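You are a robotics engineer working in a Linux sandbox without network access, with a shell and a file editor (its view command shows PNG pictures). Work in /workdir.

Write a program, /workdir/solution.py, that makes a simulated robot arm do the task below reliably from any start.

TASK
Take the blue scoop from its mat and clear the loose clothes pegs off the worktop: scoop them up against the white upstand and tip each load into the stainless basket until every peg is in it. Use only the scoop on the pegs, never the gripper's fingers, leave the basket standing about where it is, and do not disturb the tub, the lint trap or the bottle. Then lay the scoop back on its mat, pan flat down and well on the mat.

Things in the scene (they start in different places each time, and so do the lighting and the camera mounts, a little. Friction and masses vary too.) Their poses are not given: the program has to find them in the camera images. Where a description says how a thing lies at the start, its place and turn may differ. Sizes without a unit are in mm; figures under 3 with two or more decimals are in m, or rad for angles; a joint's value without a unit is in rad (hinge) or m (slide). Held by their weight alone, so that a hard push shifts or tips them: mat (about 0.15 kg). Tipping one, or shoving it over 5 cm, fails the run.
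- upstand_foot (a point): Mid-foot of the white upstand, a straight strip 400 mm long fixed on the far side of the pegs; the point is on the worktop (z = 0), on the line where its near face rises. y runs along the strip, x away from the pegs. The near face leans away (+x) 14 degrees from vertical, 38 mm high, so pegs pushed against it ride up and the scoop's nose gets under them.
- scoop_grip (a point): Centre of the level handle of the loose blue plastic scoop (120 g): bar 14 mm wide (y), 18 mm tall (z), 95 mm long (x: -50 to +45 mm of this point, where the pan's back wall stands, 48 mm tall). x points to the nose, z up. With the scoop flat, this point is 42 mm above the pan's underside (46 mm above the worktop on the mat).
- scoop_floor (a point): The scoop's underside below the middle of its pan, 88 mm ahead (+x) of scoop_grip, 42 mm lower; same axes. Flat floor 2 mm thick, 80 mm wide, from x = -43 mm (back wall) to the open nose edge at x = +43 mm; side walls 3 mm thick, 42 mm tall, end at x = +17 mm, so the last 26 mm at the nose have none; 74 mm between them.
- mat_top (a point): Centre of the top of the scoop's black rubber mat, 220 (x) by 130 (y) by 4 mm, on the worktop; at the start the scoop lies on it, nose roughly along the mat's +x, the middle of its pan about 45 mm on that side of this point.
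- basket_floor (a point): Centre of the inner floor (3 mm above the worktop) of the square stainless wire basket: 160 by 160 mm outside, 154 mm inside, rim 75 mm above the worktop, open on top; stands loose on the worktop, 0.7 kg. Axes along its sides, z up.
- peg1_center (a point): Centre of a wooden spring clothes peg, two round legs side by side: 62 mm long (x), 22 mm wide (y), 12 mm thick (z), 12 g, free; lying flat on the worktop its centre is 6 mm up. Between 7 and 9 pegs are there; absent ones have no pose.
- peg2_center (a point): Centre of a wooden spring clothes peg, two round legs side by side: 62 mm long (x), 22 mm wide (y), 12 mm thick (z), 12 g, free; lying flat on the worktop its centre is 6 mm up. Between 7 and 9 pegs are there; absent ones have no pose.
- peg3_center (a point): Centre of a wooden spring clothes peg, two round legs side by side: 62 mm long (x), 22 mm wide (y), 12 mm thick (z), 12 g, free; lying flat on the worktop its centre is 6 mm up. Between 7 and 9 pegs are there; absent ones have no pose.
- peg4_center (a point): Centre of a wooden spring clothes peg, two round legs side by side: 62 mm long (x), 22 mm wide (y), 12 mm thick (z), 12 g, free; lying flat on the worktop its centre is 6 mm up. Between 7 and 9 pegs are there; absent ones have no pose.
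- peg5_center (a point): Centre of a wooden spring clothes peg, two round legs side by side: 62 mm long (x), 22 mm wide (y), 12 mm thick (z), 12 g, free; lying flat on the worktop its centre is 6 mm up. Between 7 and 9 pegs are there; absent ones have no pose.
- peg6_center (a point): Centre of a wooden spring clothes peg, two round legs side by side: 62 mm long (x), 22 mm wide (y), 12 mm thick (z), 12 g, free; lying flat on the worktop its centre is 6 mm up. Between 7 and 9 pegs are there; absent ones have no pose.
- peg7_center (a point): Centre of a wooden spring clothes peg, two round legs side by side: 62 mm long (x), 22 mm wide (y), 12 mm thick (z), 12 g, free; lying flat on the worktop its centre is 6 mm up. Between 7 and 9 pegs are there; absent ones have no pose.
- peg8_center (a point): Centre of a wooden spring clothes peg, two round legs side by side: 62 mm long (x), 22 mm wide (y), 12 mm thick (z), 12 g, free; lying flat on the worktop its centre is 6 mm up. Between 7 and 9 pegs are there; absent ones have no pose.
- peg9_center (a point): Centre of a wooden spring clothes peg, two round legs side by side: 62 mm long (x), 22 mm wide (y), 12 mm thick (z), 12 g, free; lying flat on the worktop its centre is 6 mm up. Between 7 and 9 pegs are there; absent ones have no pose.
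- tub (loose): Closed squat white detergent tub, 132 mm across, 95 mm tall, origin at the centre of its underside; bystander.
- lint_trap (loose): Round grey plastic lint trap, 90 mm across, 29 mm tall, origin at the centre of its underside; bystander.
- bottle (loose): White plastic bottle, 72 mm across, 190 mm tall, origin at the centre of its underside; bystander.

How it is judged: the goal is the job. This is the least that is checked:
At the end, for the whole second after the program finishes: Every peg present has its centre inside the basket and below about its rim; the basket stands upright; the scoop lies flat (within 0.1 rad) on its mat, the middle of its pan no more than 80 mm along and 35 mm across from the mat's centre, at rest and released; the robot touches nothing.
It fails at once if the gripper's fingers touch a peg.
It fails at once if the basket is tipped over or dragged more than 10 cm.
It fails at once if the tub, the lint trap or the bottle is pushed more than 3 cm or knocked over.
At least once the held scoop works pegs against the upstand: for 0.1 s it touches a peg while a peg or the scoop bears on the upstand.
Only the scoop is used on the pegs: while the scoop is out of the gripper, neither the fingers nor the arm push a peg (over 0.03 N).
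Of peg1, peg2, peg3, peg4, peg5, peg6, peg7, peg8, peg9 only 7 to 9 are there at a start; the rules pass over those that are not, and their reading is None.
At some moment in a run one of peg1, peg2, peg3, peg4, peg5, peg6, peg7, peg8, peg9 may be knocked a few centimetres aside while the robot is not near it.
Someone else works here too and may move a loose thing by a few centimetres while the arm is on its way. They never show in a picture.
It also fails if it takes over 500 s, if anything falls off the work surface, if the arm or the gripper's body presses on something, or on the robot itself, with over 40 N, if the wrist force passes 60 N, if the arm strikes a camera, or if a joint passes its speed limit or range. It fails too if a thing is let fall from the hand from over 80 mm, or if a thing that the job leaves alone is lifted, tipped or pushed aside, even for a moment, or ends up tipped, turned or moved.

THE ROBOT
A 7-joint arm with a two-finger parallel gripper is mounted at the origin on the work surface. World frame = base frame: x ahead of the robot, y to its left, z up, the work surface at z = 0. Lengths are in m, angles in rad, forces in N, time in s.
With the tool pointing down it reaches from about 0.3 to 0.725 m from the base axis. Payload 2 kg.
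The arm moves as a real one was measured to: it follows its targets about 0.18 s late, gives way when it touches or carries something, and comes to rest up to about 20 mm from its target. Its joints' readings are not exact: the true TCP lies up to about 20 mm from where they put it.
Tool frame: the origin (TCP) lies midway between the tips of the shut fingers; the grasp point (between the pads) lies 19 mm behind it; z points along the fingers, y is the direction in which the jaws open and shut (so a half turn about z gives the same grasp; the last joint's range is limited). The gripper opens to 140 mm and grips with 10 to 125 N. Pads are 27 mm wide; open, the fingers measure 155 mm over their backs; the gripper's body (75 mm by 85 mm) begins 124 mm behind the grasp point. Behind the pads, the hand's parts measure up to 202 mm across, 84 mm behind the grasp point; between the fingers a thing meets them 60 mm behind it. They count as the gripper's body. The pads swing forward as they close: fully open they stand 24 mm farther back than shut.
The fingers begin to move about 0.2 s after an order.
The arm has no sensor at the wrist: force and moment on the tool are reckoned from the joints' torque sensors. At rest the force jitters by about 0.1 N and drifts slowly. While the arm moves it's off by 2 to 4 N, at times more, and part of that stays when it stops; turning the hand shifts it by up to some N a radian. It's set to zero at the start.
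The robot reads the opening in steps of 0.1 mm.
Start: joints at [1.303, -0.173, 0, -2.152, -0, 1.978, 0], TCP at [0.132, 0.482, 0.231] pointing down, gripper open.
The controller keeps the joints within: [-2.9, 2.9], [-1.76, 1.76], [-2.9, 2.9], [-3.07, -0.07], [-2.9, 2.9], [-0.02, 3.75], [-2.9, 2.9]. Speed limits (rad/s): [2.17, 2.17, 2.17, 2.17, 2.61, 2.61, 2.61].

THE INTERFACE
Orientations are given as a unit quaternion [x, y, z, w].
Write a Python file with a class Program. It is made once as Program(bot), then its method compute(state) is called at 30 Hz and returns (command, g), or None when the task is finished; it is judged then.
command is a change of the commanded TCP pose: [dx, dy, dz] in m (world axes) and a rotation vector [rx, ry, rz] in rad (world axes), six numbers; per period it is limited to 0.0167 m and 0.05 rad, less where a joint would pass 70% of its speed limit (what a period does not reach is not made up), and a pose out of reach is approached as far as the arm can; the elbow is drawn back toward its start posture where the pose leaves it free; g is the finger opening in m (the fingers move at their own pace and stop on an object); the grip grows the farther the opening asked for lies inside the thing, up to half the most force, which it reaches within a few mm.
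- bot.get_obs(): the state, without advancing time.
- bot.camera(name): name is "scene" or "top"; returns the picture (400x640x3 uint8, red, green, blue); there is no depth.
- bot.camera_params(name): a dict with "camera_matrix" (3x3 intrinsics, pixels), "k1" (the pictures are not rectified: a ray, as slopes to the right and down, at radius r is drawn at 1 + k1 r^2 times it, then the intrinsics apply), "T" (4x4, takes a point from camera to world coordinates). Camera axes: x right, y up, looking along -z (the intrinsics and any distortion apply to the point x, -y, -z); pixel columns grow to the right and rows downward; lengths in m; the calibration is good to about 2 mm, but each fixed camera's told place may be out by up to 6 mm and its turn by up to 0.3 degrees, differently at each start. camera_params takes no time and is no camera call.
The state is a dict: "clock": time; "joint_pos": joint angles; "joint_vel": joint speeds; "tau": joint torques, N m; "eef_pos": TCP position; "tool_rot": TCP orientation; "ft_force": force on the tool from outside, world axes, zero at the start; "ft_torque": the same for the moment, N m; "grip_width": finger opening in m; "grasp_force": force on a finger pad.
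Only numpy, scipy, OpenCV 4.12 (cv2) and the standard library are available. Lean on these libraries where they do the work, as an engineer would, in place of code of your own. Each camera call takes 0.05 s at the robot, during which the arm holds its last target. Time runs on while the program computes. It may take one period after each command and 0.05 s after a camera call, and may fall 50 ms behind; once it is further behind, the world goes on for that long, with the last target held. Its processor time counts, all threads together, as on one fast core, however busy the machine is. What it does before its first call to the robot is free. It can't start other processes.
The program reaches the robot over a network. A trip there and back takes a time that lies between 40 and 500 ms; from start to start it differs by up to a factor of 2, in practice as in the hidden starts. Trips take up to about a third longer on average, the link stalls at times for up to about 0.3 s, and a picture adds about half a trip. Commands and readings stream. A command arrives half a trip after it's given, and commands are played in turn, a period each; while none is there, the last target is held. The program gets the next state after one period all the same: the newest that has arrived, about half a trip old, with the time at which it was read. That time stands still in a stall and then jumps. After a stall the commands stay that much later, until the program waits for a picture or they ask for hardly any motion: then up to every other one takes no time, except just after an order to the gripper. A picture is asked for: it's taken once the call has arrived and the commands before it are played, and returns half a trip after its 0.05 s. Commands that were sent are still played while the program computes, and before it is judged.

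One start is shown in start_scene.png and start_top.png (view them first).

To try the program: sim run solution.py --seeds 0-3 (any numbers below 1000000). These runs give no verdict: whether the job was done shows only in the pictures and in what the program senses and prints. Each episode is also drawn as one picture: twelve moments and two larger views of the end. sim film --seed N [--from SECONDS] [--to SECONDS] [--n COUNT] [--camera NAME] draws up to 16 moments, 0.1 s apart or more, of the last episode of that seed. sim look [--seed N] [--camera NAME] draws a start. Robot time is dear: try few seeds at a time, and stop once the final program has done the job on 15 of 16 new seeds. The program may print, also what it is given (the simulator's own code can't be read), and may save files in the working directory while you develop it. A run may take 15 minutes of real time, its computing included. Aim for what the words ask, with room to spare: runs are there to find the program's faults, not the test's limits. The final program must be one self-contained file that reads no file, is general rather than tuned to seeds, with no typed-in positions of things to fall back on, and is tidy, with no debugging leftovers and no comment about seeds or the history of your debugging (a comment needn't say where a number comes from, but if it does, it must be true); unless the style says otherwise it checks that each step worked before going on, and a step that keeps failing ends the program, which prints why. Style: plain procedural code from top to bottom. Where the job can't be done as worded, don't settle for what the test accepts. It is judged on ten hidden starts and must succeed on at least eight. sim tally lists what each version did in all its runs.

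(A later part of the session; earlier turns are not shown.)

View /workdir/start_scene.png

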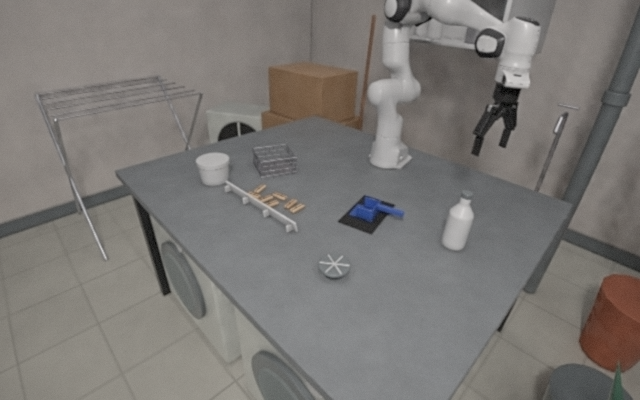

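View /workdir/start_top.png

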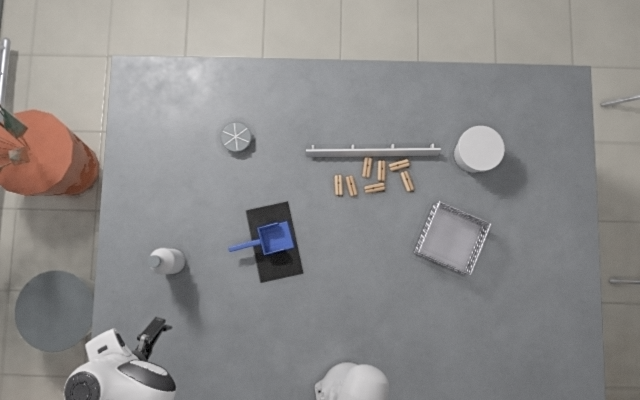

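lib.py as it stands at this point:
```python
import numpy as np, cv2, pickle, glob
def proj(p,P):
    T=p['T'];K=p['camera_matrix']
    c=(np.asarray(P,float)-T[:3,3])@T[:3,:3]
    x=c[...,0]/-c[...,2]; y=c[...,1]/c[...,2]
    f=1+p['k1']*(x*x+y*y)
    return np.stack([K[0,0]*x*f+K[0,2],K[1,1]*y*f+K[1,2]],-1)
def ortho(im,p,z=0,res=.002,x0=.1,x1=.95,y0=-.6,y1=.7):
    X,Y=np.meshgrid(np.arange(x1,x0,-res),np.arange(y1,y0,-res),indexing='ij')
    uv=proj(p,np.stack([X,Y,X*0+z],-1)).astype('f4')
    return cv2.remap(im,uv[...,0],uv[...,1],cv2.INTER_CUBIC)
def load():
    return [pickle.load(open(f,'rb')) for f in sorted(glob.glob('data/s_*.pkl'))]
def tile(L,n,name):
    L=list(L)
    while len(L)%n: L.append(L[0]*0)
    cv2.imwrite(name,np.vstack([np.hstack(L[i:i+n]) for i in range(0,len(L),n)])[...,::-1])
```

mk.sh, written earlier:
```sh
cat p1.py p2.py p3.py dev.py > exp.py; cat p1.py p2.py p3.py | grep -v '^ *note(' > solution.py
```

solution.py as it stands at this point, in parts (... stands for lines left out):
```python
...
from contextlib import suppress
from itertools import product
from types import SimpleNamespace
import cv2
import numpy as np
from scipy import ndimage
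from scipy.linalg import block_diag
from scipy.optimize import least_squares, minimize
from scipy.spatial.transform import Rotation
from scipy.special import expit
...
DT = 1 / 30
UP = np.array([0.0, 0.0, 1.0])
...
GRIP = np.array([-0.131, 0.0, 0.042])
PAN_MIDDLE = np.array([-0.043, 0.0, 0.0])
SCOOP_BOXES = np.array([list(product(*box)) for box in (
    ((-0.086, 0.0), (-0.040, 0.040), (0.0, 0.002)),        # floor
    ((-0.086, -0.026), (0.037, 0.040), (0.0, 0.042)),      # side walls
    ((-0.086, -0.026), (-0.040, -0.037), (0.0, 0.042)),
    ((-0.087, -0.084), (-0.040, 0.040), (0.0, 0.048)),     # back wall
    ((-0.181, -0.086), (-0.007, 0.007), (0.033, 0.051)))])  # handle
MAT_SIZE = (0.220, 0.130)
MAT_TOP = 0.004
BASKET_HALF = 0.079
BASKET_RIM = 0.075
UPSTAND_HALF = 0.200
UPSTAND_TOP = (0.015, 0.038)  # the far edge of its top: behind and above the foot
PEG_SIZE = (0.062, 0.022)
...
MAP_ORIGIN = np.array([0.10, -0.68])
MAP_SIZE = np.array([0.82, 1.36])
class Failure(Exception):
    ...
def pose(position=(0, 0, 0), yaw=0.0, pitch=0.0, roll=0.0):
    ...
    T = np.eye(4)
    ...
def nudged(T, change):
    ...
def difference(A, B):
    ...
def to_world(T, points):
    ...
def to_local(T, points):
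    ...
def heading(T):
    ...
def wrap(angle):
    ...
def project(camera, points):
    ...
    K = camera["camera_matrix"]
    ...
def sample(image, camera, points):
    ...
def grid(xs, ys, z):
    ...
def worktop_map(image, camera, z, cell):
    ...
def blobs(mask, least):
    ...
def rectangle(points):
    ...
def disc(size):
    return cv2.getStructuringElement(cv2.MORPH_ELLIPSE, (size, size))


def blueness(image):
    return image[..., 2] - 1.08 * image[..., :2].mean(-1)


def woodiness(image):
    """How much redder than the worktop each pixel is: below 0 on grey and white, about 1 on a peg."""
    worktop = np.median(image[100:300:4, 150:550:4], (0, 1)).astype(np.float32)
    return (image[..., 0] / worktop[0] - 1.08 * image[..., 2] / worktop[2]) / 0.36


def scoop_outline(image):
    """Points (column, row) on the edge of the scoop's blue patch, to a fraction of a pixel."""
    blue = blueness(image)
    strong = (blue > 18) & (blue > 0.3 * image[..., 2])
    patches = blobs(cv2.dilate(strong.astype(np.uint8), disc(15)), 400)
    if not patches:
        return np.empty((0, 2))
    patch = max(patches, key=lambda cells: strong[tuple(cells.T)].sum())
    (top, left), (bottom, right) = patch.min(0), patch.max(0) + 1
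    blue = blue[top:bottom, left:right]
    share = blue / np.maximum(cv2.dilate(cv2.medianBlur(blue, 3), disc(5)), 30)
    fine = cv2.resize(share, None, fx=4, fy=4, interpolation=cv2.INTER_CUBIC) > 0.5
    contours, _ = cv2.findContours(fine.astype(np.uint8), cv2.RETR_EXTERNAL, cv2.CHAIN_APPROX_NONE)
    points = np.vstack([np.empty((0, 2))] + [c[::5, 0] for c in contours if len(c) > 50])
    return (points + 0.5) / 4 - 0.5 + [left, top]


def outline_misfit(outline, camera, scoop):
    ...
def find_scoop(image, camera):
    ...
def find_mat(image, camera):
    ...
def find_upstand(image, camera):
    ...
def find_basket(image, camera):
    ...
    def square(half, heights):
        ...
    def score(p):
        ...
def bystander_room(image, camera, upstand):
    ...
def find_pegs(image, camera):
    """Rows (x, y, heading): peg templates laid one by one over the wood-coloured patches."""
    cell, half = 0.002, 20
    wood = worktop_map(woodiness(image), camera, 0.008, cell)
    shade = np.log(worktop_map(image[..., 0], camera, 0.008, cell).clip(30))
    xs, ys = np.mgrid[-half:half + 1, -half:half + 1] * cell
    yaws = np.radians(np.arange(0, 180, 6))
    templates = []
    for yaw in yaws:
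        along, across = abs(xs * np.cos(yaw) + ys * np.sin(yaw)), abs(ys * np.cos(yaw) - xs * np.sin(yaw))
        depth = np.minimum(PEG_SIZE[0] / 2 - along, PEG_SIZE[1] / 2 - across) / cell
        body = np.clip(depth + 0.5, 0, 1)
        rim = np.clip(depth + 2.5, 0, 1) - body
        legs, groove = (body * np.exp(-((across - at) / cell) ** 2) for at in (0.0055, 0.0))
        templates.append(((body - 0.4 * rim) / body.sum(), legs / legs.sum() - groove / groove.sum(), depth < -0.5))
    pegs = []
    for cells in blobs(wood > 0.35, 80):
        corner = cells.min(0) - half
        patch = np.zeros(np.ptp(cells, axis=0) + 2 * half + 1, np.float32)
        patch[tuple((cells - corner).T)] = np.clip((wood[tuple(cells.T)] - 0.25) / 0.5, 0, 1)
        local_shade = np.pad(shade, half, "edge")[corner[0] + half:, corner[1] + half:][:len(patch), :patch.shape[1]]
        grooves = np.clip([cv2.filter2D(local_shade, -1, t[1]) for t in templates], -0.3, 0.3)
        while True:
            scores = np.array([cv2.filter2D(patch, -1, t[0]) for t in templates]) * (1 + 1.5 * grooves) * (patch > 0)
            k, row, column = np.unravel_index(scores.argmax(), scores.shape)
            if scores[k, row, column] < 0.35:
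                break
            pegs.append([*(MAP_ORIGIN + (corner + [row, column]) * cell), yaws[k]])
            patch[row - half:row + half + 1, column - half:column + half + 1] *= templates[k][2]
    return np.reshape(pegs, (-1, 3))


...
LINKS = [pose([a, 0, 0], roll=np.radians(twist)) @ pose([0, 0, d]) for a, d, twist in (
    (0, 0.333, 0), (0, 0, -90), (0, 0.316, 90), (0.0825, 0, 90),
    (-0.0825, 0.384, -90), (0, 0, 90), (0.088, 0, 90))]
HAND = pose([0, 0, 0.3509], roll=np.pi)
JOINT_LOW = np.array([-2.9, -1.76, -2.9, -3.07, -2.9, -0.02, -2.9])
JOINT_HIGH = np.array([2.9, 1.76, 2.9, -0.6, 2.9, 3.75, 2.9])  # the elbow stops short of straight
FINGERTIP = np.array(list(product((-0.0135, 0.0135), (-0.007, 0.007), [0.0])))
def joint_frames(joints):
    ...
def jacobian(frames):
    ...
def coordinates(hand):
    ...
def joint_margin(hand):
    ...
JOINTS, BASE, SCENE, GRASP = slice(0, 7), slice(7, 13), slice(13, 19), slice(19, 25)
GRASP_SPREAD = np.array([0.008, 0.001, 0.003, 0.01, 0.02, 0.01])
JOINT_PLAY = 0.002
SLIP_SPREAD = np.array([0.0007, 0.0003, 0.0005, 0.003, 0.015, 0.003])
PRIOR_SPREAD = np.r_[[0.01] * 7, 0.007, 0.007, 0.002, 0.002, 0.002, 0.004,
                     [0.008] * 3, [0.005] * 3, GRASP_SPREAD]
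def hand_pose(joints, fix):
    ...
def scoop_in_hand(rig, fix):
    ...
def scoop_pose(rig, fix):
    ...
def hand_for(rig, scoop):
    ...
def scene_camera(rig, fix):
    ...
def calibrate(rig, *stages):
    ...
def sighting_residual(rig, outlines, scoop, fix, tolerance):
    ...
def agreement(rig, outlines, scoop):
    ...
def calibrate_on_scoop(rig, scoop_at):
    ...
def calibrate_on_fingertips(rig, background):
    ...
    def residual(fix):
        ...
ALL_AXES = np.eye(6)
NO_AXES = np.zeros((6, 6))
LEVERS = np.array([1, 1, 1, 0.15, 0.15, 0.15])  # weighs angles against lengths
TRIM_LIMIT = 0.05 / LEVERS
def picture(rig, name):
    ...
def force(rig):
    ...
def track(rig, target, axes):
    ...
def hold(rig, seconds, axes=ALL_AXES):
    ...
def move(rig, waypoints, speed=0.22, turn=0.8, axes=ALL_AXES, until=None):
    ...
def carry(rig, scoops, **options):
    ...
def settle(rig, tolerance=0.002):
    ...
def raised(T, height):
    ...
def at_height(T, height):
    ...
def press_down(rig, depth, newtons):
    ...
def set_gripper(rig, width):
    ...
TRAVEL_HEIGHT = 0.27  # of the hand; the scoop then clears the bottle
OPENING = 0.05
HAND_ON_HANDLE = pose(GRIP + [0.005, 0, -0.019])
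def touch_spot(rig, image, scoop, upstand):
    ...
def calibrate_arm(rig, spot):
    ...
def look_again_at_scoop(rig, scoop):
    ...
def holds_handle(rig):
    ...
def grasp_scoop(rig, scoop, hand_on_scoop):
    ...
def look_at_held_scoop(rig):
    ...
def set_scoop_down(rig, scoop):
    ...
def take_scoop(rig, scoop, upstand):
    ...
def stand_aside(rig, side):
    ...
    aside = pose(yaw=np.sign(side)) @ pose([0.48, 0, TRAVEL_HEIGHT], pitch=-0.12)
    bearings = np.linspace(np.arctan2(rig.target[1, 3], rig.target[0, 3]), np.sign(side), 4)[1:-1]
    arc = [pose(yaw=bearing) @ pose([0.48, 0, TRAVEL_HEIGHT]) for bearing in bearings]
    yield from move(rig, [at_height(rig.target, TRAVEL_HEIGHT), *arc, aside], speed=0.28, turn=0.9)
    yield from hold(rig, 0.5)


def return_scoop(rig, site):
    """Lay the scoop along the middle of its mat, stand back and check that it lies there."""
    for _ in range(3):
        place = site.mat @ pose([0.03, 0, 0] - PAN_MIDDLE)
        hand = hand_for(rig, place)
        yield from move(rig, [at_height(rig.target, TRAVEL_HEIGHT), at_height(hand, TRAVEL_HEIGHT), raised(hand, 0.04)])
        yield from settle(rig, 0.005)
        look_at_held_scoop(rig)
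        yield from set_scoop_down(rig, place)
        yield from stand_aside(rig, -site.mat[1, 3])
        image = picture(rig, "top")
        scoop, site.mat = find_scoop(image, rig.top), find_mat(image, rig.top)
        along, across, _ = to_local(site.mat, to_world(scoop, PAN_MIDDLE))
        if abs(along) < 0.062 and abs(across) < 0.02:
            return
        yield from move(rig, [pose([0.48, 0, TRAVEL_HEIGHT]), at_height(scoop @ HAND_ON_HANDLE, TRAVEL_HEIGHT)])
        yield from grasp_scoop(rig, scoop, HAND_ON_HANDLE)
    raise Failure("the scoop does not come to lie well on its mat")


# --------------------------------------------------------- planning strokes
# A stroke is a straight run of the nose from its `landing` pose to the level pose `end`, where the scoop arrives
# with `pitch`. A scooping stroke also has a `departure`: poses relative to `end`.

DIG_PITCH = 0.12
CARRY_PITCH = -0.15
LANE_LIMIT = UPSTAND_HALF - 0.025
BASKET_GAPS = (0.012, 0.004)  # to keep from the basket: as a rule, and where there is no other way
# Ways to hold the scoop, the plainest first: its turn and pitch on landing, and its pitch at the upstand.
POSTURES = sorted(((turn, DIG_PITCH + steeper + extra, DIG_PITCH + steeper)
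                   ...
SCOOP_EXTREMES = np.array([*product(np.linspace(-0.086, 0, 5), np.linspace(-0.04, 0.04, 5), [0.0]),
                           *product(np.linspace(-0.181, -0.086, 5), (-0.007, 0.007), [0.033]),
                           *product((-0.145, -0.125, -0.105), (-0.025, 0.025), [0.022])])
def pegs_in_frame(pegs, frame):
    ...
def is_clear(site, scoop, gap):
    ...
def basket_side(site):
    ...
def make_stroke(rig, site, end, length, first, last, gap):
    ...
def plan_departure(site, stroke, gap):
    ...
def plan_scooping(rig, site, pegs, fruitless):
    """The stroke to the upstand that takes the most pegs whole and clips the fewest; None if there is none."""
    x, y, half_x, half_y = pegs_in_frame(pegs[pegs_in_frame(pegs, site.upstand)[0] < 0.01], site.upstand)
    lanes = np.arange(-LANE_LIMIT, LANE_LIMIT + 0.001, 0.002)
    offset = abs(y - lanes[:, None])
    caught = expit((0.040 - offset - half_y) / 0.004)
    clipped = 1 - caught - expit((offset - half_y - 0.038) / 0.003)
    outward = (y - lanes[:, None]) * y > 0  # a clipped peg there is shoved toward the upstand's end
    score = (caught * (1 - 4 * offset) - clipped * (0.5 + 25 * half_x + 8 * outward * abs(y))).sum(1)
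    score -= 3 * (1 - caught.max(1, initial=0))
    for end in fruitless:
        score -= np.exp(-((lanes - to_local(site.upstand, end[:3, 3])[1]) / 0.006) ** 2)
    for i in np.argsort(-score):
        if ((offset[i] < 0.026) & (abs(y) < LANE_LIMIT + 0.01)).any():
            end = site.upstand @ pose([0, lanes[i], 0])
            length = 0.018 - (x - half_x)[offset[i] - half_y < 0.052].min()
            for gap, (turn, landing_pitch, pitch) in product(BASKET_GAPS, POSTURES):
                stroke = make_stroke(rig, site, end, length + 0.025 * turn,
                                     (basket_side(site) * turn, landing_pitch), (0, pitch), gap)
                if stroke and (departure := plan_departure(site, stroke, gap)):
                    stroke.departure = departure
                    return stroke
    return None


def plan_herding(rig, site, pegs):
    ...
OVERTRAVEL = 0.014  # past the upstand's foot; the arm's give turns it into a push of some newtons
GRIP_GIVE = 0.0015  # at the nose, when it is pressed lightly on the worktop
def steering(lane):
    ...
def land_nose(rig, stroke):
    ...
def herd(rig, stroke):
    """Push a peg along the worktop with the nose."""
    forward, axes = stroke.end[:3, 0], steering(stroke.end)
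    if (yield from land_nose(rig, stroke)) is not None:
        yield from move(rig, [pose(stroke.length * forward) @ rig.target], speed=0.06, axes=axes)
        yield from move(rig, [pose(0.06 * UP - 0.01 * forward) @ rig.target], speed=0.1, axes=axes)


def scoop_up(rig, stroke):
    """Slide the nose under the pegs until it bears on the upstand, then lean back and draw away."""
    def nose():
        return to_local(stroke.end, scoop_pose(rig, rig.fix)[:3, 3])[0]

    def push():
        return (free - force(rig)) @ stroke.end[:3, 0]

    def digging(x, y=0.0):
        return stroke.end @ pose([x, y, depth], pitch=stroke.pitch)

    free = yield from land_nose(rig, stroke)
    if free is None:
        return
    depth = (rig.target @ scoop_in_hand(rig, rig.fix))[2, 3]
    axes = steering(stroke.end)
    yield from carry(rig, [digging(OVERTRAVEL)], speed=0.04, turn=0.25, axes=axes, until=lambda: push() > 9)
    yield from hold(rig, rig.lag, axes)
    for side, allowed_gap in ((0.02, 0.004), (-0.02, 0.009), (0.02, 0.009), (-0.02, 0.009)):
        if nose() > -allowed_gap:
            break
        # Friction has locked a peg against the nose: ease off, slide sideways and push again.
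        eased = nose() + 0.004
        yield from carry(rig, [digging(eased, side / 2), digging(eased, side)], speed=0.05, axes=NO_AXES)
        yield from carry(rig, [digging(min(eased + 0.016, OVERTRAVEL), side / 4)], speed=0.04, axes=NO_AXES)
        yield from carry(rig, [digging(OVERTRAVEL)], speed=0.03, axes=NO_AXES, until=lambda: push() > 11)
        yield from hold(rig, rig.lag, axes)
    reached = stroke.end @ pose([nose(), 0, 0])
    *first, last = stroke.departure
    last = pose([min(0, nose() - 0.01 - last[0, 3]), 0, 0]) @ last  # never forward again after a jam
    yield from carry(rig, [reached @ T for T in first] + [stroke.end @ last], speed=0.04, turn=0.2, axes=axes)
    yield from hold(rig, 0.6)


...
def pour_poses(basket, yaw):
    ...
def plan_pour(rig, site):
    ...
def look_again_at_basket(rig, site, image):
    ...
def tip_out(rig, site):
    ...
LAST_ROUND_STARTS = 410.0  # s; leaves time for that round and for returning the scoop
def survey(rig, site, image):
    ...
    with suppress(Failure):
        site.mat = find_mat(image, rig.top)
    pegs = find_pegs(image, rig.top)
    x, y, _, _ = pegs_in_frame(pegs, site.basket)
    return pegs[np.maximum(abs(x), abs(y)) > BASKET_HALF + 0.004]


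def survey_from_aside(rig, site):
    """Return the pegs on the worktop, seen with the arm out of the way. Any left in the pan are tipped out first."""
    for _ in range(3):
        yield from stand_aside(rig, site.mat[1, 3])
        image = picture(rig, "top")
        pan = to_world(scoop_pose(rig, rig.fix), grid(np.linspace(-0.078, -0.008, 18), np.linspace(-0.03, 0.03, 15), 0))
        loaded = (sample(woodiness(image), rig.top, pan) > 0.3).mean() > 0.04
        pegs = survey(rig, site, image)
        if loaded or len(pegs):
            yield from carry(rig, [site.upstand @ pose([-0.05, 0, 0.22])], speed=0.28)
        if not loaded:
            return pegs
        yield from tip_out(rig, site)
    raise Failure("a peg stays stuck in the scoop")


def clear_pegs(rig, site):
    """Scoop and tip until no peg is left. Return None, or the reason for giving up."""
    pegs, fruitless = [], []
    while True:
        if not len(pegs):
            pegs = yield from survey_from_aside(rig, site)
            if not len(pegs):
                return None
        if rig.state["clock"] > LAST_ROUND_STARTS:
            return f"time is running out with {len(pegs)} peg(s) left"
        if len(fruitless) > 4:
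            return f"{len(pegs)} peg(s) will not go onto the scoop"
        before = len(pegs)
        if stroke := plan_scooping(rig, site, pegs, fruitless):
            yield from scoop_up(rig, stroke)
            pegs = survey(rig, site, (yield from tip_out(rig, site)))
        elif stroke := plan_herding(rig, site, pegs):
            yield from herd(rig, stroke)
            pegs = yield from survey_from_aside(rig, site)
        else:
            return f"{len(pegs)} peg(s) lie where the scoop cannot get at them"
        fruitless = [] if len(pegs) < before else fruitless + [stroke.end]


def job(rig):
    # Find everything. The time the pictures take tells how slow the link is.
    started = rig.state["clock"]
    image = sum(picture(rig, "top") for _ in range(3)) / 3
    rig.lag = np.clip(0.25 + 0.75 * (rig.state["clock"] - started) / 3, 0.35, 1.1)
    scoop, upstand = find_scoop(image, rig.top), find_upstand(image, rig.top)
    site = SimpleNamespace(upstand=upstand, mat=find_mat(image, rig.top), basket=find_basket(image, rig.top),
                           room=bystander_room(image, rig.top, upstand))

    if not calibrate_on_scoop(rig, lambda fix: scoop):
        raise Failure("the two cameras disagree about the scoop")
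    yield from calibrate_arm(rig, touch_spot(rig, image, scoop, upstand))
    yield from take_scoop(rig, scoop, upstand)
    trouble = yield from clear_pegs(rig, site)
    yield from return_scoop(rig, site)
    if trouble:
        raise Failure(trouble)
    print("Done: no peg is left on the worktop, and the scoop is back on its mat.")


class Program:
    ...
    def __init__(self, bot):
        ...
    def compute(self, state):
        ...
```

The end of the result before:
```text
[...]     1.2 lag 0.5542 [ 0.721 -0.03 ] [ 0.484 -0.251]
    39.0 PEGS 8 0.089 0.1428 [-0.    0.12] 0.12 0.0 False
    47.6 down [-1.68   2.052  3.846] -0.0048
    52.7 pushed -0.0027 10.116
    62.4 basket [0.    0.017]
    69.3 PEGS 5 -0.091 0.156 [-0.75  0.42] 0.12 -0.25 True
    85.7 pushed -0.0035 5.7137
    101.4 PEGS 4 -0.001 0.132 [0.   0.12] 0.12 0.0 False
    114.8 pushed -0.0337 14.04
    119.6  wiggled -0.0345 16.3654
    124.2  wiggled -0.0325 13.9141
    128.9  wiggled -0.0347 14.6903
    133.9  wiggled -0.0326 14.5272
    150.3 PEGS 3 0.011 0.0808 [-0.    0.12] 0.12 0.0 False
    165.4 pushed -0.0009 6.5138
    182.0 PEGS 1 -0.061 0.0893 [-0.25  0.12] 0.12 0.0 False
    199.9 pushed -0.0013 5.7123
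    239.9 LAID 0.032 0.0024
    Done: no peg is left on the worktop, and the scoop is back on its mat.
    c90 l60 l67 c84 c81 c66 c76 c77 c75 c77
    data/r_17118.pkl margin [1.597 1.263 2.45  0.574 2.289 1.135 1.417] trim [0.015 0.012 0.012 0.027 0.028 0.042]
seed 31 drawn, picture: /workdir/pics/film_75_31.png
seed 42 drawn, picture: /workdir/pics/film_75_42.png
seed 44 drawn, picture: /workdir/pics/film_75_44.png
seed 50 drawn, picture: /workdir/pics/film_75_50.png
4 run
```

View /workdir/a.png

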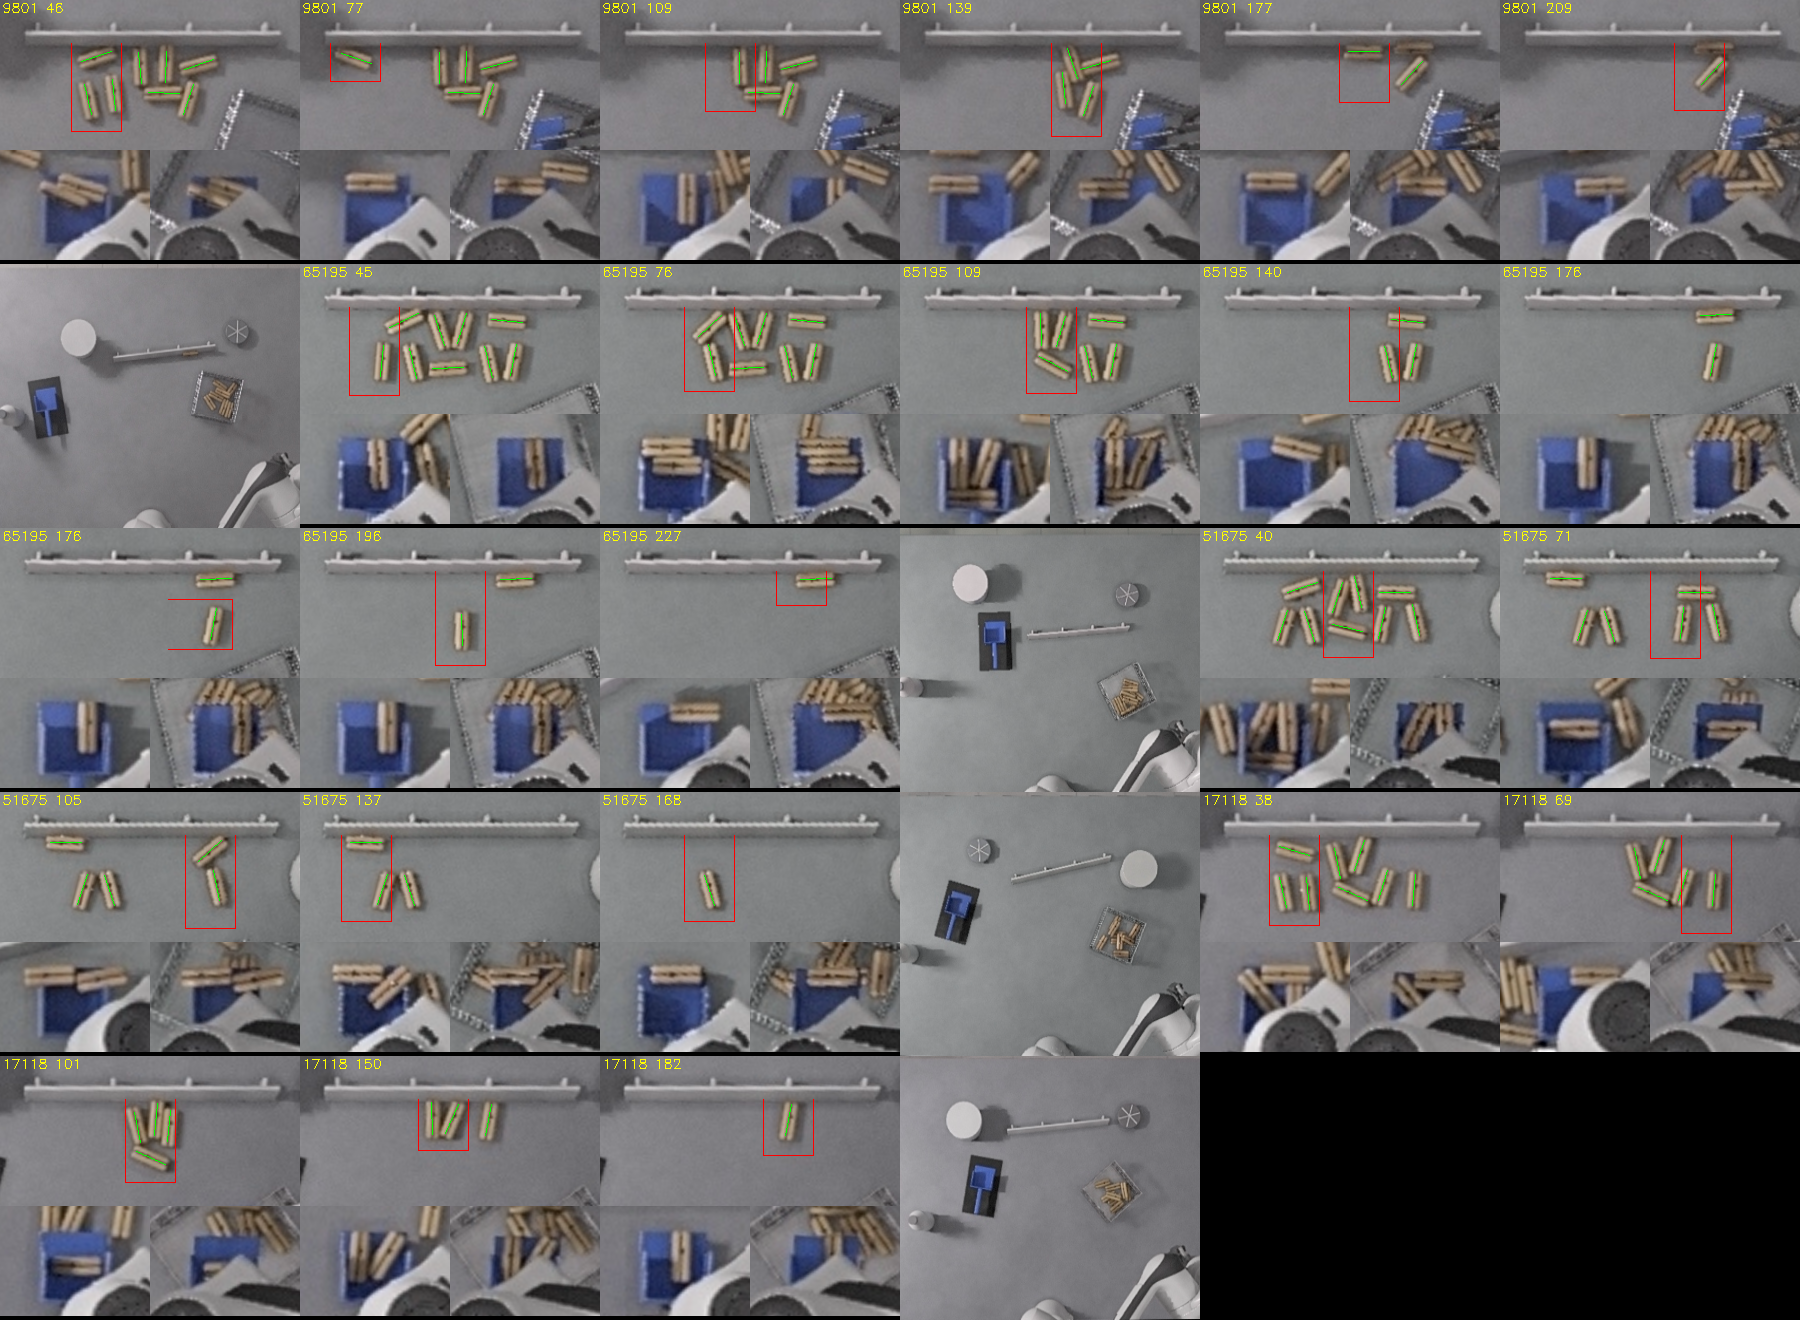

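```bash
cd /workdir; cp solution.py old.py; python3 - <<'E'
s=open('p1.py').read()
a=s.index('def woodiness');b=s.index('def scoop_outline')
s=s[:a]+'''def woodiness(image):
    """How much redder than the worktop each pixel is: below 0 on grey and white, about 1 on a peg, even in shade."""
    relative = image / np.median(image[100:300:4, 150:550:4], (0, 1)).astype(np.float32)
    light = cv2.blur(relative[..., 1], (5, 5)).clip(0.55, 1)
    return (relative[..., 0] - 1.08 * relative[..., 2]) / (0.36 * light)


'''+s[b:]
s=s.replace("for cells in blobs(wood > 0.35, 80):","for cells in blobs(wood > 0.3, 60):\n        known = len(pegs)")
s=s.replace("if scores[k, row, column] < 0.35:","if scores[k, row, column] < (0.33 if len(pegs) > known else 0.1):  # a peg on edge looks small")
open('p1.py','w').write(s)
s=open('p3.py').read()
s=s.replace('''            for gap, (turn, landing_pitch, pitch) in''','''            on_edge = ((offset[i] < 0.035) & (x > (-0.014 if fruitless else -0.006))).any()
            length = max(length, 0.065) if on_edge else length
            for gap, (turn, landing_pitch, pitch) in''')
s=s.replace("stroke.departure = departure","stroke.departure, stroke.on_edge = departure, on_edge")
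s=s.replace("A scooping stroke also has a `departure`: poses relative to `end`.","A scooping stroke also has a `departure` (poses relative to `end`) and tells whether a peg may\n# stand `on_edge` against the upstand.")
s=s.replace('''def scoop_up(''','''def topple(rig, stroke):
    """Lay flat a peg that stands on edge: slide the nose down the upstand onto it and draw it back."""
    def at(x, z):
        return stroke.end @ pose([x, 0, z], pitch=stroke.pitch + 0.15)

    yield from carry(rig, [at(-0.012, 0.12), at(-0.012, 0.032)], turn=0.7)
    yield from settle(rig, 0.003)
    yield from carry(rig, [at(0.018, 0.032), at(0.012, 0.012)], speed=0.03, axes=NO_AXES)
    yield from carry(rig, [at(-0.025, 0.014), at(-0.035, 0.05)], speed=0.03, axes=NO_AXES)


def scoop_up(''')
s=s.replace('''            yield from scoop_up(rig, stroke)''','''            if stroke.on_edge:
                note('TOPPLE')
                yield from topple(rig, stroke)
            yield from scoop_up(rig, stroke)''')
open('p3.py','w').write(s)
E
sh mk.sh; cat > t2.py <<'E'
from lib import *
from solution import *
import old
np.set_printoptions(precision=3,suppress=True,linewidth=200)
for f in sorted(glob.glob('data/r_*.pkl')):
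    try: D=pickle.load(open(f,'rb'));site=D['site']
    except Exception: continue
    o=[]
    for q in D['pics']:
        if q['name']=='top' and (q['by'][0] in('survey_from_aside','return_scoop') or q['by'][0]=='tip_out' and q['scoop'][2,0]<-.5):
            im=(cv2.imdecode(q['im'],1) if q['im'].ndim<3 else q['im']).astype('f4');rig=SimpleNamespace(top=D['top'])
            a,b=survey(rig,site,im),old.survey(rig,site,im);x,y,_,_=pegs_in_frame(a,site.upstand)
            o.append('%d/%d'%(len(a),len(b))+('(%.0f)'%(x.max()*1000) if len(a) and x.max()>-.014 else ''))
    print(f,*o)
print([(len(find_pegs(d['top'][0].astype('f4'),d['top_p'])),len(old.find_pegs(d['top'][0].astype('f4'),d['top_p']))) for d in load()])
E
python3 t2.py
```

```text
data/r_17118.pkl 8/8 5/5 4/4 4/3 1/1 0/0 0/0 0/0
data/r_37690.pkl 9/9 7/7 6/6 5/5 4/4 3/3 2/2 0/0 0/0 0/0
data/r_42752.pkl 7/7 6/6 4/4 1/1 0/0 0/0 0/0
data/r_43186.pkl 7/7 4/4 3/3 2/2 0/0 0/0 0/0
data/r_50953.pkl 8/8 5/5 4/4 2/2 1/1 0/0 0/0 0/0
data/r_51675.pkl 9/9 6/6(-11) 5/5(-11) 3/3(-11) 1/1 0/0 0/0 0/0
data/r_57912.pkl 9/9 6/6 4/4 4/4 1/1 0/0 0/0 0/0
data/r_65195.pkl 9/9 8/8 7/6 3/3 2/2(-12) 2/2(-12) 1/1(-12) 0/0 0/0 0/0
data/r_66272.pkl 10/9 6/6 3/3 0/0 0/0 0/0
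data/r_72954.pkl 7/7 7/7 6/5(-11) 2/2(-11) 1/1 1/1 0/0 0/0 0/0
data/r_7712.pkl 7/7 6/6 4/4 3/3 2/2 0/0 0/0 0/0
data/r_92254.pkl 9/9 5/5 3/3 2/2 0/0 0/0 0/0
data/r_93689.pkl 8/8(-11) 7/7(-11) 6/6 5/5(-11) 3/3(-10) 1/1 0/0 0/0 0/0
data/r_9801.pkl 8/8 6/6 5/5 4/4 3/2(-9) 2/1(-10) 1/0(-8) 1/0(-8) 1/0(-8)
[(9, 9), (8, 8), (9, 9), (9, 9), (8, 8), (8, 7), (8, 8), (7, 7), (9, 9), (9, 9), (7, 7), (8, 8), (8, 8), (9, 9), (11, 10), (9, 9), (8, 8), (7, 7), (7, 7), (9, 9), (9, 9), (7, 7), (8, 8), (9, 9), (9, 9), (8, 8), (7, 7), (8, 8), (8, 8), (7, 7), (9, 9), (9, 9), (8, 7), (10, 9), (9, 9), (7, 7), (7, 7), (7, 7), (7, 7), (9, 9), (8, 8), (7, 7), (9, 9), (9, 9), (9, 9), (7, 7), (8, 8), (8, 8), (8, 8), (8, 8), (8, 8), (8, 8)]
```

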